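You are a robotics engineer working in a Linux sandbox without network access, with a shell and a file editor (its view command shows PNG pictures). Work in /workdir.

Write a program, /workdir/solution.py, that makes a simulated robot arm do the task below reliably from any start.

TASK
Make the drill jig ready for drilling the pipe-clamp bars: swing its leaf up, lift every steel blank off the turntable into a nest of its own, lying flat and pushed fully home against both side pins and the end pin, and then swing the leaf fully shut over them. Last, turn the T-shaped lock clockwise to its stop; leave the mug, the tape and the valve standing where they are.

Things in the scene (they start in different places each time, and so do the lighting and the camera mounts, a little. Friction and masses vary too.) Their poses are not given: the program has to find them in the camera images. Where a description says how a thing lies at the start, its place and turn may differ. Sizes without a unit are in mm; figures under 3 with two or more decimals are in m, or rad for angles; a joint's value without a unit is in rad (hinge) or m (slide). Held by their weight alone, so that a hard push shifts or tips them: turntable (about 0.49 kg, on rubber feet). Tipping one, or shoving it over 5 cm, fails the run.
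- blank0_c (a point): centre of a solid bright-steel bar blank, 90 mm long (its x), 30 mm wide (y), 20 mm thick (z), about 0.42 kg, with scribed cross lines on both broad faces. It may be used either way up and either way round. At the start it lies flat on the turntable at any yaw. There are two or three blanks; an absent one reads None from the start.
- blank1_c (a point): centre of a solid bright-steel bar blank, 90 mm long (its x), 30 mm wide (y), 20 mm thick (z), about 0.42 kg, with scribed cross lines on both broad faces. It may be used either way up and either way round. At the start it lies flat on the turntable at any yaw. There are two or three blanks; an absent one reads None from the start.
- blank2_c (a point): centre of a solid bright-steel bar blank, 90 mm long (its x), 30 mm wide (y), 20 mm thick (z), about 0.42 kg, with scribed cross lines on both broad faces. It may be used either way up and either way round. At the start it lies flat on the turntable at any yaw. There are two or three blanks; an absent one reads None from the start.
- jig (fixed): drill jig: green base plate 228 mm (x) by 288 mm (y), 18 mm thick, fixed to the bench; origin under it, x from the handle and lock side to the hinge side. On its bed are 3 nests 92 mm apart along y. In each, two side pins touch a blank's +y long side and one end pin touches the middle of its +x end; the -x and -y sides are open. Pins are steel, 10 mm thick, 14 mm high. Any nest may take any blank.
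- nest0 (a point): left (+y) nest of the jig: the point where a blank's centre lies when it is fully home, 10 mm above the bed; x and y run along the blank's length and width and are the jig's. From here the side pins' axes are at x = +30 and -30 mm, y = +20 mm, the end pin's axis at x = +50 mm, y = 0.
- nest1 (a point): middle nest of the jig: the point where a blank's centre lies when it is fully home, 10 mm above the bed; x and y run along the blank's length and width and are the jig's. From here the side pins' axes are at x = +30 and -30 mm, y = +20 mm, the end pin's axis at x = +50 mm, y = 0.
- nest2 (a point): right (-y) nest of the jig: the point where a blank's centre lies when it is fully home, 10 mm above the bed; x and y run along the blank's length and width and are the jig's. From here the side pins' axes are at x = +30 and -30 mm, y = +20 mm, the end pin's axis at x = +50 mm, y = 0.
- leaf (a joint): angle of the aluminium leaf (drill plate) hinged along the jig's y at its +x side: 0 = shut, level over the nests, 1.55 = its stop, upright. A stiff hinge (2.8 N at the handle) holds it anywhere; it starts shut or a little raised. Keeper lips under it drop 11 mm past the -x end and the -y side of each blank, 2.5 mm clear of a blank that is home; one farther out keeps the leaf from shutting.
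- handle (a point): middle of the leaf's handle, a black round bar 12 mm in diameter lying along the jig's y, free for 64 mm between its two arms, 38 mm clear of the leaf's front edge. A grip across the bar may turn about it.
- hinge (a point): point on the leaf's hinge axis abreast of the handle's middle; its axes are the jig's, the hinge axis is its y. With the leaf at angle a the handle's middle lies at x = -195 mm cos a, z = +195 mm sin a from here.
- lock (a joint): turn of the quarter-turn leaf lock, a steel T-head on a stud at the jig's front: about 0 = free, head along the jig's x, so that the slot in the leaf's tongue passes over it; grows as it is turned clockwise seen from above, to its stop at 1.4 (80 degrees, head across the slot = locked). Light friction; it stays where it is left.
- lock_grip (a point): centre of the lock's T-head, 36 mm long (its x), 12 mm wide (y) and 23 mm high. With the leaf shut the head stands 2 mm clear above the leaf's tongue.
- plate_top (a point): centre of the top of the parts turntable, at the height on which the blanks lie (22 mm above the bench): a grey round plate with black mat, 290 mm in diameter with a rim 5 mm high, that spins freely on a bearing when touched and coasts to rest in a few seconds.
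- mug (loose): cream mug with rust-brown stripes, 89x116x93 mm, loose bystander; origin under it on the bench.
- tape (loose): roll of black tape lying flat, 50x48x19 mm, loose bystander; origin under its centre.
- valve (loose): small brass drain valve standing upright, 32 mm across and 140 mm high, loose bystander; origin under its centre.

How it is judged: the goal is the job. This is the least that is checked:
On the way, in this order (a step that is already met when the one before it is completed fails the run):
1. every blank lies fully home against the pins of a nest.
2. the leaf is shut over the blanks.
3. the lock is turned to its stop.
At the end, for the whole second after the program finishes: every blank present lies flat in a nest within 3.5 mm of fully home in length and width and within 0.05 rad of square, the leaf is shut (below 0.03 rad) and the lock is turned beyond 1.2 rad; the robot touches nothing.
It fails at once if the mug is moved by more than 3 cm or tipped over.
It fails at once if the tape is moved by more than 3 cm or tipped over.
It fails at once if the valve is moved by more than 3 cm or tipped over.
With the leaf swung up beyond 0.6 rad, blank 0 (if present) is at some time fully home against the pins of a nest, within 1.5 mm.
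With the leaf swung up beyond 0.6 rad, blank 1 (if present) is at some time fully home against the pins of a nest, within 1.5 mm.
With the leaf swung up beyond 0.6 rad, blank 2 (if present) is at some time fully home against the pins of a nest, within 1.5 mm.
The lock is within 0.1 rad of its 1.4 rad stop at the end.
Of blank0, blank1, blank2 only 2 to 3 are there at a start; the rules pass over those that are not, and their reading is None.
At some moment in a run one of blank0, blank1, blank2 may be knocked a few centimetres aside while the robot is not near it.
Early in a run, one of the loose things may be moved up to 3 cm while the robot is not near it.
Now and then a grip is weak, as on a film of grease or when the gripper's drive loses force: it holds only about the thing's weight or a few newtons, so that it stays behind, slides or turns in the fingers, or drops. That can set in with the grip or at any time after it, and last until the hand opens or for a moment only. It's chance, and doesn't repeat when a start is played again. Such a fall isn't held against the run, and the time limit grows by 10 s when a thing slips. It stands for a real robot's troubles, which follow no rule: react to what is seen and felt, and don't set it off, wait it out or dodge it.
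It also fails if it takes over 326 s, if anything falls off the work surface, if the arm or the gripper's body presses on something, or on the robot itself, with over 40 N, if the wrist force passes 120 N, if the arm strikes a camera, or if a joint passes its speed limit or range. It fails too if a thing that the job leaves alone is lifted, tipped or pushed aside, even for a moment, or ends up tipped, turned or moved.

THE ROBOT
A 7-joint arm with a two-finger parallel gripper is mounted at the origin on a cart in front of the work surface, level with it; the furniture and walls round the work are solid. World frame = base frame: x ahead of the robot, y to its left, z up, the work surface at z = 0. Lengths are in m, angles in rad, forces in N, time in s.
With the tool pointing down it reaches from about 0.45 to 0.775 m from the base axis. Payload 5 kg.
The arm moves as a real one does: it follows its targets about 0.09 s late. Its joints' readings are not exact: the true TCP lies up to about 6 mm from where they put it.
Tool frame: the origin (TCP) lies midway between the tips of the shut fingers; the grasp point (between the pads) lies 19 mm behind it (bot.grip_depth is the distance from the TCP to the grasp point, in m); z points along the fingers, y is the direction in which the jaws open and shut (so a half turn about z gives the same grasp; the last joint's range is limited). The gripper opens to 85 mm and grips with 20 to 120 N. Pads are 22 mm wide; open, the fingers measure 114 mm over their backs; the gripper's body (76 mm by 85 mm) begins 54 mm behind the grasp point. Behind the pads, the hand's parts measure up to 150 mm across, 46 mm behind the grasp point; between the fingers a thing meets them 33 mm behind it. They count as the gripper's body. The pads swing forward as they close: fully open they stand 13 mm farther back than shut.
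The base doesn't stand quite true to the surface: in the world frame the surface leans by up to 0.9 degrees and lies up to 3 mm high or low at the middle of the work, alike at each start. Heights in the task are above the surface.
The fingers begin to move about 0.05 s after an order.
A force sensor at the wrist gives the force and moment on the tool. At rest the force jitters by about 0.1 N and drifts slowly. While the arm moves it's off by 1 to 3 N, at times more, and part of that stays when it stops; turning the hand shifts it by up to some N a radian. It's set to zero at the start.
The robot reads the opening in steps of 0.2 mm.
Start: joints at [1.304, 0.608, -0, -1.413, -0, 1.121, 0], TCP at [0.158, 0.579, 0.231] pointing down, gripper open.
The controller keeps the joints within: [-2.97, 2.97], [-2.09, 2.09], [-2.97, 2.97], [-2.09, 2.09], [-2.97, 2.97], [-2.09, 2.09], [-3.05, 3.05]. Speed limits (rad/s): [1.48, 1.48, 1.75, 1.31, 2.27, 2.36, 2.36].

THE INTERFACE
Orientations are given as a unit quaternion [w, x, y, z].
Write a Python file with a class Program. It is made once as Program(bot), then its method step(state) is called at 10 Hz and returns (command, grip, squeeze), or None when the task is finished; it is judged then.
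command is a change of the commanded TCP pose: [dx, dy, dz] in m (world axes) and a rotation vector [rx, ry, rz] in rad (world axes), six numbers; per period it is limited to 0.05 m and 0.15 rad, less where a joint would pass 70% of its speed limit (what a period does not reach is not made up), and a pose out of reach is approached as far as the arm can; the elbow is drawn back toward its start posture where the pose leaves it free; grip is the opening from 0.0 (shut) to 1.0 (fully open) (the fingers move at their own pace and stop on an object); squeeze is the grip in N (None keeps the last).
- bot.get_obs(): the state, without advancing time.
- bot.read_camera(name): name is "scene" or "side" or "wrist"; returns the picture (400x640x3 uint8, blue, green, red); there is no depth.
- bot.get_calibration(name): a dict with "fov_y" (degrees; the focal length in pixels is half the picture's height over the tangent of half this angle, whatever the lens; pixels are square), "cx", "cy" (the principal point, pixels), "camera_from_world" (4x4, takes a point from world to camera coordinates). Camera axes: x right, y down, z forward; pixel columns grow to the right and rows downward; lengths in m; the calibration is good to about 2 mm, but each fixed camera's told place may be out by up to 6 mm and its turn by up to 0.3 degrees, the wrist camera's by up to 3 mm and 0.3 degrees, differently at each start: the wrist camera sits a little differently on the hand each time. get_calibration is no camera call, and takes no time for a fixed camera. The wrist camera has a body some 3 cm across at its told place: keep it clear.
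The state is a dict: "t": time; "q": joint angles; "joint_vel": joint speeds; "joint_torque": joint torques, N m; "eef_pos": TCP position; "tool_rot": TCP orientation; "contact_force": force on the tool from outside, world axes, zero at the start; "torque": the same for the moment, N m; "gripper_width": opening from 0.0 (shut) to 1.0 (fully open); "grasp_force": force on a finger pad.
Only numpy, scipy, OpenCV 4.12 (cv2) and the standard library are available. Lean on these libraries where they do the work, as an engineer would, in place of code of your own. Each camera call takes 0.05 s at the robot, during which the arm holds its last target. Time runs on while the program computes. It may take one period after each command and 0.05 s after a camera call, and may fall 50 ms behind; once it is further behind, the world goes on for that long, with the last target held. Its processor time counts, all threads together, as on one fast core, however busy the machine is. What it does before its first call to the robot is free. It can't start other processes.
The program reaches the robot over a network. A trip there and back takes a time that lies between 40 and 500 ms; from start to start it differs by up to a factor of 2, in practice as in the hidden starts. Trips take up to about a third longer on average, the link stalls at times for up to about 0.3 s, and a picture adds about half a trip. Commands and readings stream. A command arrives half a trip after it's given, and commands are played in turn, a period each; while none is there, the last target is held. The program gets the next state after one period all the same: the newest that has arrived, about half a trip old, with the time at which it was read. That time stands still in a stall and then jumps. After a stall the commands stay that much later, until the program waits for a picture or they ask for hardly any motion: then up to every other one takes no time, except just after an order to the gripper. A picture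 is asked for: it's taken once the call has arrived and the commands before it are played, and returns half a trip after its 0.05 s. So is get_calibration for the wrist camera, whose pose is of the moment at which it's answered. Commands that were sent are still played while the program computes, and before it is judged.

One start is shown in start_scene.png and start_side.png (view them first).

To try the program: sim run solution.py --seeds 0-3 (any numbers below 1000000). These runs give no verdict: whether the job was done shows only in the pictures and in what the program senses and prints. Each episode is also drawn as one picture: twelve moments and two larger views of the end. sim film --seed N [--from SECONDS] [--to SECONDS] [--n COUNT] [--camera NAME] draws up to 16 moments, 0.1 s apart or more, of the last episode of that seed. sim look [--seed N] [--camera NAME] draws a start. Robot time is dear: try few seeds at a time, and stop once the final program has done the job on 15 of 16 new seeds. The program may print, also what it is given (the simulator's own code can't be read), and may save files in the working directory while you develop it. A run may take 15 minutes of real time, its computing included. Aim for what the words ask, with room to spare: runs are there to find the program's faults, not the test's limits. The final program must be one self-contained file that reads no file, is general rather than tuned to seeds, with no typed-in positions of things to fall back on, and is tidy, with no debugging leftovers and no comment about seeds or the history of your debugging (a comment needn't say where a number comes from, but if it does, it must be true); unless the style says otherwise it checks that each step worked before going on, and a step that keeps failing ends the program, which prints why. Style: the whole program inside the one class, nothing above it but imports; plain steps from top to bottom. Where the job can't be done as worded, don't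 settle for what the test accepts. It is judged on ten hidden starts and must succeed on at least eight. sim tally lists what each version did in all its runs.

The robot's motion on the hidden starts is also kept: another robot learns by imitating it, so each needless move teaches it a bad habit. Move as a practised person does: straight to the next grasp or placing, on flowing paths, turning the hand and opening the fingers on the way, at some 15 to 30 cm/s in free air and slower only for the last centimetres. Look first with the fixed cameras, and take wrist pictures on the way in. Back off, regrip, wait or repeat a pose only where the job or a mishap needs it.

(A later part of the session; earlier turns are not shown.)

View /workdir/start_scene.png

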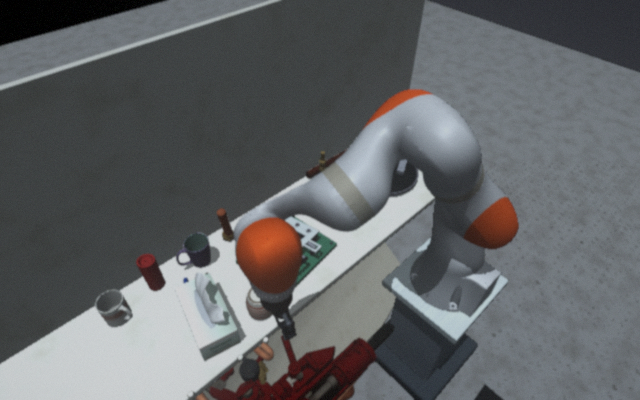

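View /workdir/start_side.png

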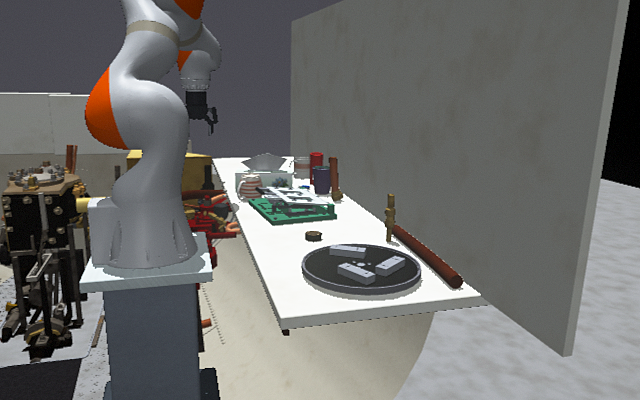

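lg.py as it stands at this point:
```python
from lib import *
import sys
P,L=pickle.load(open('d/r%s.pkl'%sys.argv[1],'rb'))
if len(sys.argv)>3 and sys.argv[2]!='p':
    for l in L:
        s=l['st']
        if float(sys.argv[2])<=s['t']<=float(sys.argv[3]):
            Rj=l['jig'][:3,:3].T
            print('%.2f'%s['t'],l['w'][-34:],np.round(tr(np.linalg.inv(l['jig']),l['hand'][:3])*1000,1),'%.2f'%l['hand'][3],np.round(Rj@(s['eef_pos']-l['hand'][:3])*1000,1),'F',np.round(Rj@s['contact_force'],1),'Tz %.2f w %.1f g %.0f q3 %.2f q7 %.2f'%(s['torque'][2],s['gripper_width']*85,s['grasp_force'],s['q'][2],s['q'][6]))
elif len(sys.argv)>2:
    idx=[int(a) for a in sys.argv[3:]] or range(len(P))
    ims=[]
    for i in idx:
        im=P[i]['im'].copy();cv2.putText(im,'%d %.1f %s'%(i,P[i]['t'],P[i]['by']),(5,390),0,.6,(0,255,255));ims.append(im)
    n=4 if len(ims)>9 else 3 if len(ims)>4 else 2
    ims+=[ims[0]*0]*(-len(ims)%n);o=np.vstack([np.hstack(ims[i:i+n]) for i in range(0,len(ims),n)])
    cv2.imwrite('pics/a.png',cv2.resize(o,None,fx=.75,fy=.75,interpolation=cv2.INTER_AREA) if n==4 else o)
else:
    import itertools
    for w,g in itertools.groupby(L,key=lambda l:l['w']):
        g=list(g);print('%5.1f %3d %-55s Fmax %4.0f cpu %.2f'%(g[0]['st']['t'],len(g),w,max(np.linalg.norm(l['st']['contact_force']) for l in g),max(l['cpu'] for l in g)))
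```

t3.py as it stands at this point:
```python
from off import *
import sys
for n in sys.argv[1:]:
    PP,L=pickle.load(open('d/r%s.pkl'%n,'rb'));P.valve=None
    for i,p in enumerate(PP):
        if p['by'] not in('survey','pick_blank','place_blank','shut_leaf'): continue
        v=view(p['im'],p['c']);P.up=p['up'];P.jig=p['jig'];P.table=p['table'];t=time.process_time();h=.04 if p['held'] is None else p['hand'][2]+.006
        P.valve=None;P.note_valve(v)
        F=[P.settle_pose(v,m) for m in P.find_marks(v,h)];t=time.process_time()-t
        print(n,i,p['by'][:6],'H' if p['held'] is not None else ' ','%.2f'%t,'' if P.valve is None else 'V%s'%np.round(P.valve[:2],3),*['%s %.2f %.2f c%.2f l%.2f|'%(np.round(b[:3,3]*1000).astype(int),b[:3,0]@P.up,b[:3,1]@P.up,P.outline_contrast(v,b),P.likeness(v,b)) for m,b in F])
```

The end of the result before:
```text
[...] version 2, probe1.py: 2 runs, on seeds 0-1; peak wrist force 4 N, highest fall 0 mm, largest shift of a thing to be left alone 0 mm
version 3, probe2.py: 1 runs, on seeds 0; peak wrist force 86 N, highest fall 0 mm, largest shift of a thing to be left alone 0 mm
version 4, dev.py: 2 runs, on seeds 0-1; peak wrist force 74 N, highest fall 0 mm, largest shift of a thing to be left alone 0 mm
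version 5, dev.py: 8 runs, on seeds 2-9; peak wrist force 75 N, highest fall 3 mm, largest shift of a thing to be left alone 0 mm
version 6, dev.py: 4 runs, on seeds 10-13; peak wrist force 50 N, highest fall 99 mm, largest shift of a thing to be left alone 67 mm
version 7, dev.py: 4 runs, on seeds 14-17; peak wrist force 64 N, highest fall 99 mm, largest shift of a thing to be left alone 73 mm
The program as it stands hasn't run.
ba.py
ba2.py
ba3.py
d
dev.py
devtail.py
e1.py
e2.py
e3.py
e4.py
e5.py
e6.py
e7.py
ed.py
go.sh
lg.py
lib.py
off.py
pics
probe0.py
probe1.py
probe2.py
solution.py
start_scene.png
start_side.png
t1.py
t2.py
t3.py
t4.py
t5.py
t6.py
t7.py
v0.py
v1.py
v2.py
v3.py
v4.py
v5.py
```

```bash
cd /workdir && sed -n 315,695p solution.py
```

```bash
cd /workdir && python3 lg.py 30368; python3 lg.py 30368 p; python3 t3.py 30368; ls pics d; ls -la /workdir/*.png; sim --help
```

View /workdir/pics/a.png

```text
            yield from self.release(0.046)
            return False
        self.loose = [other for other in self.loose if other is not blank]
        self.held = np.linalg.inv(self.tool_pose(self.hand)) @ blank
        return True

    def place_blank(self):
        nest = self.next_nest()
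        square = abs(self.held[0, 3]) < 0.01 and abs(self.held[1, 2]) < 0.1 and self.width() < 0.031
        spot = (-0.004, -0.004, 0.019) if square else (-0.008, -0.016, 0.03)
        yield from self.travel(self.hand_over(nest, spot, self.nest_yaw(nest), -np.arcsin(self.held[0, 2])))
        if self.holding():
            view = yield from self.look()
            self.fit_jig(view, bed_visible=True)
            square &= self.measure_held(view)
            yield from self.seat(nest) if square else self.set_down(nest)
        else:
            print("The blank slipped out of the fingers; looking for it.")
            self.held = None
            yield from self.release(0.046)
            yield from self.survey(np.array(self.state["eef_pos"]), 0.2)
            return
        self.held = None
        yield from self.release(0.046 if square else 0.04)
        check = np.r_[self.on_jig(0.012, 0.5 * self.NESTS[nest], 0.145), self.hand[3], 0.0]
        yield from self.follow([self.hand, self.hand + [0, 0, 0.07, 0, 0], check])
        view = yield from self.look()
        self.fit_jig(view, bed_visible=True)
        self.update_blanks(view, tolerance=0.001)
        if nest not in self.seated:
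            print("The blank is not home yet; taking it again.")

    def hand_over(self, nest, offset, yaw, pitch):
        """Hand pose that holds the blank at an offset from home."""
        home = np.array([0, self.NESTS[nest], self.BED + self.BLANK[2]])
        hand = np.r_[self.on_jig(*(home + offset)), yaw, pitch]
        hand[:3] -= self.tool_pose(hand)[:3, :3] @ self.held[:3, 3]
        return hand

    def seat(self, nest):
        """Lowers the blank to just above the bed, pushes it against the pins and eases off."""
        skew = self.heading(self.jig) - self.heading(self.tool_pose(self.hand) @ self.held)
        yaw = self.hand[3] + (skew + np.pi / 2) % np.pi - np.pi / 2
        offsets = (-0.003, -0.003, 0.01), (-0.003, -0.003, 0.0009), (0.0006, 0.0006, 0.0009)
        corners = [self.hand] + [self.hand_over(nest, offset, yaw, self.hand[4]) for offset in offsets]
        yield from self.follow(corners, speed=0.028, limit=12.0)
        pushed = np.zeros(3)
        for period in range(25):
            load = self.jig[:3, :3].T @ (self.free_force - self.force())
            if not self.holding() or np.all((load[:2] > 4.5) | (pushed[:2] > 0.004)):
                break
            move = np.zeros(3)
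            if self.fresh and period:
                move[:2] = np.clip(5e-5 * (8.0 - load[:2]), -4e-4, 4e-4 * (pushed[:2] <= 0.004))
                move[2] = 2e-4 * (load[2] < -8.0)
            pushed += move
            yield self.command(self.hand + np.r_[self.jig[:3, :3] @ move, 0, 0])
        yield self.command(np.r_[self.state["eef_pos"] - 0.0004 * self.up, self.hand[3:]])
        yield from self.hold(1)

    def set_down(self, nest):
        """Lays a blank that is not held squarely beside its nest, to be gripped afresh."""
        print("The blank is not square in the fingers; setting it down.")
        beside = [self.hand_over(nest, (-0.008, -0.016, z), *self.hand[3:]) for z in (0.019, 0.002)]
        yield from self.follow([self.hand, *beside], speed=0.015, limit=4.0)

    # ------------------------------------------------------------------ moving

    def force(self):
        return np.array(self.state["contact_force"])

    def width(self):
        return self.state["gripper_width"] * self.JAWS

    def holding(self):
        return self.width() > 0.024

    def tool_pose(self, hand):
        """Square to the bench, but leaning out where the wrist would come too near the shoulder."""
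        position, yaw, pitch = hand[:3], hand[3], hand[4]
        level = self.turn(np.cross([0, 0, 1], self.up))
        rotation = level @ self.turn([0, 0, yaw]) @ self.turn([0, pitch, 0]) @ np.diag([1.0, -1.0, -1.0])
        wrist = position - self.WRIST_TO_TCP * rotation[:, 2] - self.SHOULDER
        short = np.sqrt(max(self.MIN_REACH ** 2 - wrist[2] ** 2, 0.0)) - np.hypot(*wrist[:2])
        if short > 0:
            axis = np.array([-wrist[1], wrist[0], 0.0]) / np.hypot(*wrist[:2])
            rotation = self.turn(axis * short / self.WRIST_TO_TCP) @ rotation
        pose = np.eye(4)
        pose[:3, :3], pose[:3, 3] = rotation, position
        return pose

    def hand_at(self, point, yaw, depth, pitch=0.0):
        """Hand pose whose fingertips reach the given depth past a point."""
        hand = np.r_[point, yaw, pitch]
        hand[:3] += depth * self.tool_pose(hand)[:3, 2]
        return hand

    def command(self, hand):
        pose = self.tool_pose(hand)
        turn = Rotation.from_matrix(pose[:3, :3] @ self.rotation.T).as_rotvec()
        change = np.r_[pose[:3, 3] - self.position, turn]
        self.hand, self.position, self.rotation = np.array(hand), pose[:3, 3], pose[:3, :3]
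        return change, self.opening / self.JAWS, self.squeeze

    def hold(self, periods):
        for _ in range(periods):
            yield np.zeros(6), self.opening / self.JAWS, self.squeeze

    def grip(self, size, squeeze):
        """Shuts the fingers and returns whether they hold something of the given size."""
        self.opening, self.squeeze = 0.0, squeeze
        for _ in range(15):
            before = self.width()
            yield from self.hold(1)
            settled = self.fresh and abs(self.width() - before) < 0.001
            if settled and (self.state["grasp_force"] > 0.5 * squeeze or self.width() < size):
                break
        return abs(self.width() - size) < 0.006

    def release(self, opening):
        self.opening = opening
        for _ in range(10):
            yield from self.hold(1)
            if self.width() > opening - 0.008:
                break

    @staticmethod
    def progress(duration, ramp=5):
        """Share of a move that is done after each period, starting and ending gently."""
        rate = np.convolve(np.ones(max(1, int(np.ceil(duration * 10)))), np.hanning(ramp + 2)[1:-1])
        return np.cumsum(rate) / rate.sum()

    @staticmethod
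    def curve(corners, count):
        """Points on a curve that joins the first corner to the last and rounds those between."""
        degree = min(2, len(corners) - 1)
        knots = np.r_[[0] * degree, np.linspace(0, 1, len(corners) - degree + 1), [1] * degree]
        return BSpline(knots, np.array(corners), degree)(np.linspace(0, 1, count))

    def path(self, corners, speed):
        """Hand poses along a curve, one per period, within the joints' speeds and landing slowly."""
        curve = self.curve(corners, 150)
        steps = np.diff(curve, axis=0)
        lengths = np.linalg.norm(steps[:, :3], axis=1)
        speed = np.minimum(speed, 0.035 + 6.0 * np.cumsum(lengths[::-1])[::-1])
        reach = np.linalg.norm(curve[:, :3] + [0, 0, self.WRIST_TO_TCP] - self.SHOULDER, axis=1)
        last_joint = np.arctan2(curve[:, 1], curve[:, 0]) - curve[:, 3]
        times = np.max([lengths / speed, np.abs(np.diff(reach)) / 0.23, np.abs(steps[:, 3]) / 1.35,
                        np.abs(np.diff(last_joint)) / 1.4, np.abs(steps[:, 4]) / 0.6], axis=0)
        times = np.r_[0, np.cumsum(times + 1e-9)]
        moments = self.progress(times[-1], ramp=4) * times[-1]
        return np.column_stack([np.interp(moments, times, column) for column in curve.T])

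    def follow(self, corners, speed=SPEED, limit=25.0):
        """Moves along a curve. Returns False if it ends early, on a collision or a lost blank."""
        start = self.force()
        for hand in self.path(corners, speed):
            if np.linalg.norm(self.force() - start) > limit:
                push = self.force() - start
                clear = np.array(self.state["eef_pos"]) + 0.0005 * push / np.linalg.norm(push)
                yield self.command(np.r_[clear, self.hand[3:]])
                return False
            if self.held is not None and not self.holding():
                return False
            yield self.command(hand)
        return True

    def descend(self, goal):
        """Comes down on a grasp, lined up with it for the last centimetres."""
        gap = self.hand[2] - goal[2]
        return (yield from self.follow([self.hand, goal + [0, 0, min(0.8 * gap, 0.1), 0, 0],
                                        goal + [0, 0, min(0.4 * gap, 0.03), 0, 0], goal]))

    def travel(self, goal):
        """Moves to a hand pose by the shortest of a few arcs that keep clear of everything."""
        start, obstacles = self.hand, self.obstacles()
        opening = self.opening if self.held is None else 2 * self.BLANK[1]
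        top, options = max(start[2], goal[2]), []
        for rise, bow in product((None, 0.0, 0.025, 0.05, 0.1, 0.2), (0.0, 0.04, 0.09)):
            if rise is None and min(start[2], goal[2]) < 0.085:
                continue
            corners = np.array([start, start, (start + goal) / 2, goal, goal])
            if rise is not None:
                corners[1:4, 2] = top + rise
            corners[2, :3] -= bow * self.jig[:3, 0]
            curve = self.curve(corners, 30)
            gone = np.r_[0, np.cumsum(np.linalg.norm(np.diff(curve[:, :3], axis=0), axis=1))]
            room = self.clearance(curve, opening, obstacles, self.held)
            wanted = np.minimum(0.015, np.minimum(room[0] + 0.2 * gone, room[-1] + 0.2 * (gone[-1] - gone)))
            options.append((gone[-1] + 0.5 * bow + 30 * np.max(wanted - room), corners))
            if len(options) == 1 and np.all(room >= wanted):
                break
        return (yield from self.follow(min(options, key=lambda option: option[0])[1]))

    def obstacles(self, ignore=None):
        """What the hand has to keep clear of: poses with half sizes (boxes) or radius and half height."""
        leaf = self.jig @ self.leaf_frame(self.leaf)
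        things = [(blank, self.BLANK) for blank in self.loose + list(self.seated.values())
                  if blank is not ignore]
        things.append((leaf @ self.pose([-0.098, -self.HINGE[1], -0.004]), [0.106, 0.115, 0.013]))
        things.append((self.jig @ self.pose(self.LOCK_TOP * [1, 1, 0]), [0.018, 0.008, self.LOCK_TOP[2]]))
        for nest, (x, y) in product(self.NESTS, ((-0.03, 0.02), (0.03, 0.02), (0.05, 0.0))):
            things.append((self.jig @ self.pose([x, nest + y, self.BED]), [0.005, 0.014]))
        things.append((self.jig, [0.115, 0.145, self.BED - 0.002]))
        table = self.transform(np.linalg.inv(self.jig), self.table) * [1, 1, 0]
        things.append((self.jig @ self.pose(table), [self.TABLE_RADIUS + 0.003, self.TABLE_TOP - 0.004]))
        things.append((self.jig @ self.pose([0, 0, -0.054]), [1.0, 0.05]))
        if self.valve is not None:
            things.append((self.pose(self.valve), [0.016, 0.14]))
        return things

    def clearance(self, hands, opening, obstacles, held):
        """Least distance from points on the hand and its load to the obstacles, for each hand pose."""
        half = opening / 2
        outline = [(0.011, half, 0.002), (0.011, half + 0.008, 0.002), (0.011, half + 0.012, 0.025),
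                   (0.015, half + 0.02, 0.045), (0.018, 0.06 + 0.35 * half, 0.065),
                   (0.038, 0.043, 0.075), (0.038, 0.043, 0.12), (0.042, 0.042, 0.17), (0.058, 0.0, 0.17),
                   (0.0, 0.058, 0.17), (0.042, 0.042, 0.22), (0.058, 0.0, 0.22), (0.0, 0.058, 0.22)]
        points = [(a * x, b * y, -height) for x, y, height in outline for a in (-1, 0, 1) for b in (-1, 1)]
        points += product((0.05, 0.08), (-0.032, -0.002), (-0.157, -0.127))
        if held is not None:
            corners = np.array(list(product(np.linspace(-1, 1, 7), (-1, 0, 1), (-1,)))) * self.BLANK
            points += list(self.transform(held, corners))
        points = np.array(points)
        world = np.concatenate([self.transform(self.tool_pose(hand), points) for hand in hands])
        room = np.full(len(world), np.inf)
        for pose, size in obstacles:
            x, y, z = np.abs(pose[:3, :3].T @ (world - pose[:3, 3]).T)
            beside = np.hypot(x, y) - size[0] if len(size) == 2 else np.maximum(x - size[0], y - size[1])
            room = np.minimum(room, np.maximum(beside, z - size[-1]))
        return room.reshape(len(hands), -1).min(axis=1)

    # ------------------------------------------------------------------ seeing

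    def picture(self, name):
        image = self.bot.read_camera(name).astype(np.float32)
        calibration = self.bot.get_calibration(name)
        blue, green, red = cv2.split(image)
        from_world = np.array(calibration["camera_from_world"])
        return SimpleNamespace(
            image=image, log=np.log(image + 8), from_world=from_world, pose=np.linalg.inv(from_world),
            green=np.clip(5 * (green - np.maximum(red, blue)) / (green + 4), 0, 1),
            focal=len(image) / 2 / np.tan(np.radians(calibration["fov_y"]) / 2),
            centre=np.array([calibration["cx"], calibration["cy"]]))

    def calibrate_wrist_camera(self):
        """Finds how far the camera sits from its told place, from the outline of the open pads."""
        view, tool = self.picture("wrist"), self.tool_pose(self.hand)
        self.told_mount = np.linalg.inv(tool) @ view.pose
        probes = []
        for side in (-1, 1):
            inner, outer, tip = side * self.JAWS / 2, side * (self.JAWS / 2 + 0.008), -0.0138
            probes += self.line((0.005, inner, tip), (-0.008, inner, tip), 0.002)
            probes += self.line((-0.011, inner, tip - 0.002), (-0.011, inner, tip - 0.018), 0.0025)
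            probes += self.line((0.009, inner + side * 0.001, tip), (0.009, outer - side * 0.002, tip), 0.001)
        shift = np.zeros(3)
        for reach in (12, 6, 2):
            shift = self.fit_edges(view, view.log, np.array(probes), lambda x: tool @ self.pose(x),
                                   shift, [0.003] * 3, reach)
        self.mount = self.pose(-shift) @ self.told_mount

    def look(self):
        """Takes a wrist picture at rest, and notes where the arm has really come to stand."""
        yield from self.hold(1)
        view = self.picture("wrist")
        tool = view.pose @ np.linalg.inv(self.told_mount)
        view.pose = tool @ self.mount
        view.from_world = np.linalg.inv(view.pose)
        self.position, self.rotation = tool[:3, 3], tool[:3, :3]
        self.hand = np.r_[self.position, self.hand[3:]]
        self.free_force = self.force()
        self.note_valve(view)
        return view

    def note_valve(self, view):
        """Notes the valve's foot if it shows: the near end of a brass shape that leans away from the camera."""
        hsv = cv2.cvtColor(view.image.astype(np.uint8), cv2.COLOR_BGR2HSV)
        brass = cv2.morphologyEx(cv2.inRange(hsv, (16, 58, 30), (28, 255, 190)), cv2.MORPH_OPEN, np.ones((5, 5)))
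        for contour in cv2.findContours(brass, cv2.RETR_EXTERNAL, cv2.CHAIN_APPROX_NONE)[0]:
            rays = self.rays(view, contour[:, 0])
            ground = rays[:, :2] * view.pose[2, 3] / -rays[:, 2:]
            distances = np.linalg.norm(ground, axis=1)
            outwards = ground[np.argmin(distances)] / (distances.min() + 1e-9)
            foot, before = (np.r_[view.pose[:2, 3] + (distances.min() + d) * outwards, 0.0] for d in (0.005, -0.008))
            upright = np.ptp(distances) > max(0.05, 1.5 * np.ptp(ground @ [-outwards[1], outwards[0]]))
            unhidden = self.sample(hsv, self.project(view, [before]))[0]
            if upright and unhidden[1] < 58 and unhidden[2] > 70 and self.off_course(foot) < 0.22:
                self.valve = foot

    def in_plain_view(self, view, points):
        """Whether points lie in the part of a wrist picture that the fingers never cover."""
        pixels = self.project(view, points)
        return np.all((pixels > 12) & (pixels < [628, 235]))

    def off_course(self, point):
        """Distance from the line between the middles of the turntable and the jig."""
        course, offset = self.jig[:2, 3] - self.table[:2], point[:2] - self.table[:2]
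        return np.linalg.norm(offset - course * np.clip(offset @ course / (course @ course), 0, 1))

    def project(self, view, points):
        local = self.transform(view.from_world, points)
        return view.focal * local[..., :2] / local[..., 2:] + view.centre

    @staticmethod
    def rays(view, pixels):
        return np.c_[(pixels - view.centre) / view.focal, np.ones(len(pixels))] @ view.pose[:3, :3].T

    @staticmethod
    def sample(image, pixels):
        flat = pixels.reshape(-1, pixels.shape[-2], 2).astype(np.float32)
        values = cv2.remap(image, flat, None, cv2.INTER_LINEAR, borderMode=cv2.BORDER_REPLICATE)
        return values.reshape(pixels.shape[:-1] + image.shape[2:])

    def top_view(self, view, image, centre, half, height, cell):
        """The image laid out on a level plane (rows along x), and each cell's place."""
        x, y = np.meshgrid(*(c + np.arange(-h, h, cell) for c, h in zip(centre, half)), indexing="ij")
        points = np.dstack([x, y, np.full_like(x, height)])
        pixels = self.project(view, points).astype(np.float32)
        return cv2.remap(image, pixels, None, cv2.INTER_LINEAR, borderValue=0.5), points

    @staticmethod
    def best_match(plan, points, template):
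        _, score, _, (column, row) = cv2.minMaxLoc(
            cv2.matchTemplate(plan, template.astype(np.float32), cv2.TM_CCORR))
        place = points[row + len(template) // 2, column + len(template) // 2]
        return score / np.sum(template > 0), np.r_[place[:2], 0.0]

    def search_jig(self, view, centre, half, height, cell=0.004):
        """Finds the green plate's outline; its hinge side faces away from the robot."""
        plan, points = self.top_view(view, view.green, centre, half, height, cell)
        x, y = np.mgrid[-45:46, -45:46] * cell
        found = []
        for yaw in np.arange(-0.6, 0.61, 0.03):
            outside = np.maximum(np.abs(x * np.cos(yaw) + y * np.sin(yaw)) - 0.114,
                                 np.abs(y * np.cos(yaw) - x * np.sin(yaw)) - 0.144)
            found.append((*self.best_match(plan, points, -np.sign(outside) * (np.abs(outside) < 0.02)), yaw))
        score, place, yaw = max(found, key=lambda match: match[0])
        if score < 0.15:
            raise RuntimeError("the jig is not in sight")
        return self.pose(place, [0, 0, yaw])

    def search_table(self, view, centre, half, cell=0.005):
        """Finds the turntable as a dark disc on the light bench."""
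        dark = np.clip((160 - view.image[..., 1]) / 70, 0, 1) * (1 - view.green ** 2)
        plan, points = self.top_view(view, dark, centre, half, self.TABLE_TOP, cell)
        radius = np.hypot(*np.mgrid[-35:36, -35:36]) * cell
        disc, ring = radius < self.TABLE_RADIUS, (radius >= self.TABLE_RADIUS) & (radius < 0.175)
        score, place = self.best_match(plan, points, disc - ring * disc.sum() / ring.sum())
        if score < 0.2:
            raise RuntimeError("the turntable is not in sight")
        return place

    def find_edges(self, view, image, probes, reach):
        """Searches across model edges. Probes are (point, tangent) pairs in the world.

        In a one-channel image an edge is a fall from the tangent's left to its right, seen from
        above; in a colour image it is any change. Returns pixels, normals and strengths.
        """
        pixels = self.project(view, probes[:, 0])
        tangents = self.project(view, probes[:, 0] + 0.001 * probes[:, 1]) - pixels
        normals = tangents[:, ::-1] * [-1, 1] / np.linalg.norm(tangents, axis=1, keepdims=True)
        offsets = np.arange(-reach - 1, reach + 2)
        profiles = self.sample(image, pixels[:, None] + (np.r_[offsets, reach + 2] - 0.5)[:, None] * normals[:, None])
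        change = -np.diff(profiles, axis=1)
        change = np.maximum(change, 0) if image.ndim == 2 else np.linalg.norm(change, axis=2)
        wide = change[:, :-2] + change[:, 1:-1] + change[:, 2:]
        peak = np.argmax((wide + change[:, 1:-1]) / (1 + (offsets[1:-1] / (reach + 1)) ** 2), axis=1)
        rows = np.arange(len(probes))
        strength = wide[rows, peak]
        shift = offsets[peak + 1] + (change[rows, peak + 2] - change[rows, peak]) / (strength + 1e-6)
        inside = np.all((pixels > 2) & (pixels < np.array(image.shape[1::-1]) - 3), axis=1)
        return pixels + shift[:, None] * normals, normals, strength * inside

    @staticmethod
    def line(start, end, spacing):
        start, end = np.array(start, float), np.array(end, float)
        length = np.linalg.norm(end - start)
        count = max(2, round(length / spacing))
        return [(start + (end - start) * (i + 0.5) / count, (end - start) / length) for i in range(count)]

    def placed(self, pose, probes):
```

```text
  0.0  35 first_look_at_jig/follow                                Fmax    5 cpu 0.09
  3.9   1 first_look_at_jig/look/hold                             Fmax    1 cpu 0.00
  4.0  14 open_leaf/swing_leaf/descend/follow                     Fmax    3 cpu 0.11
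  5.7   4 open_leaf/swing_leaf/grip/hold                          Fmax   15 cpu 0.00
  6.1  20 open_leaf/swing_leaf                                    Fmax   20 cpu 0.00
  8.1   5 open_leaf/swing_leaf/release/hold                       Fmax    6 cpu 0.00
  8.6   7 open_leaf/follow                                        Fmax    3 cpu 0.00
  9.2   1 open_leaf/look/hold                                     Fmax    0 cpu 0.00
  9.2  16 survey/travel/follow                                    Fmax    4 cpu 0.07
 11.4   1 survey/look/hold                                        Fmax    1 cpu 0.00
 11.6  12 load_blanks/pick_blank/travel/follow                    Fmax    4 cpu 0.05
 13.1   1 load_blanks/pick_blank/look/hold                        Fmax    1 cpu 0.00
 13.2   8 load_blanks/pick_blank/descend/follow                   Fmax    1 cpu 0.02
 14.2   4 load_blanks/pick_blank/grip/hold                        Fmax   10 cpu 0.00
 14.6  15 load_blanks/place_blank/travel/follow                   Fmax    5 cpu 0.04
 16.1   4 load_blanks/place_blank/release/hold                    Fmax    2 cpu 0.00
 16.5  11 load_blanks/place_blank/survey/travel/follow            Fmax    2 cpu 0.00
 17.6   1 load_blanks/place_blank/survey/look/hold                Fmax    1 cpu 0.00
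 17.7  25 load_blanks/pick_blank/travel/follow                    Fmax    3 cpu 0.04
 20.4   1 load_blanks/pick_blank/look/hold                        Fmax    0 cpu 0.00
 20.5   8 load_blanks/pick_blank/descend/follow                   Fmax    4 cpu 0.02
 21.5   4 load_blanks/pick_blank/grip/hold                        Fmax    8 cpu 0.00
 21.9  27 load_blanks/place_blank/travel/follow                   Fmax    6 cpu 0.03
 24.6   1 load_blanks/place_blank/look/hold                       Fmax    4 cpu 0.00
 24.7  11 load_blanks/place_blank/seat/follow                     Fmax    4 cpu 0.03
 26.0   2 load_blanks/place_blank/seat                            Fmax   12 cpu 0.00
 26.2   1 load_blanks/place_blank/seat/hold                       Fmax   13 cpu 0.00
 26.3   3 load_blanks/place_blank/release/hold                    Fmax    9 cpu 0.00
 26.6  10 load_blanks/place_blank/follow                          Fmax    2 cpu 0.00
 27.6   1 load_blanks/place_blank/look/hold                       Fmax    1 cpu 0.00
 27.7  29 load_blanks/pick_blank/travel/follow                    Fmax    3 cpu 0.19
 31.0   1 load_blanks/pick_blank/look/hold                        Fmax    1 cpu 0.00
 31.1   1                                                         Fmax    1 cpu 0.06
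30368 4 survey   0.04  [593 147  35] -0.00 0.00 c0.98 l1.00| [481 192  38] -0.00 -0.00 c1.00 l0.98|
30368 5 pick_b   0.01  [593 148  38] 0.00 -0.00 c1.00 l0.97|
30368 6 survey   0.01  [515   1  13] 0.00 0.00 c0.84 l0.97|
30368 7 pick_b   0.01  [478 193  38] 0.00 0.00 c1.00 l1.00|
30368 8 place_ H 0.11  [ 487 -173   49] -0.00 -0.00 c0.66 l0.88|
30368 9 place_   0.12  [ 493 -172   30] 0.00 -0.00 c0.96 l0.87| [514   1  13] 0.00 0.00 c0.77 l0.84|
30368 10 pick_b   0.01  [514   6  14] 0.00 -0.00 c0.98 l0.99|
d:
p0_1799221711301_935.pkl
p0_1799221711320_932.pkl
p0_1799221711422_933.pkl
p0_1799221711806_934.pkl
p0_1799221717781_970.pkl
p0_1799221717784_964.pkl
p0_1799221717948_967.pkl
p0_1799221718658_973.pkl
p1_-304.pkl
p1_205.pkl
p2.pkl
r02232.pkl
r08920.pkl
r10722.pkl
r30368.pkl
r34500.pkl
r37056.pkl
r50944.pkl
r73856.pkl
r80064.pkl
r90096.pkl
r90097.pkl
r90102.pkl
r90103.pkl
r90104.pkl
r90111.pkl
r90112.pkl
r90118.pkl
r91256.pkl

pics:
a.png
a0.png
a1.png
b.png
c.png
film_10_0.png
film_10_1.png
film_11_0.png
film_13_0.png
film_13_1.png
film_21_2.png
film_21_3.png
film_21_4.png
film_21_5.png
film_21_6.png
film_21_7.png
film_21_8.png
film_21_9.png
film_25_11.png
film_25_12.png
film_25_13.png
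film_29_14.png
film_29_15.png
film_29_16.png
film_29_17.png
look_1.png
look_2.png
look_3.png
look_4.png
-rw-r--r-- 1 agent agent 389492 Jan  1  1970 /workdir/start_scene.png
-rw-r--r-- 1 agent agent 391918 Jan  1  1970 /workdir/start_side.png
usage: sim [-h] {run,look,film,tally} ...

positional arguments:
  {run,look,film,tally}

options:
  -h, --help            show this help message and exit
```

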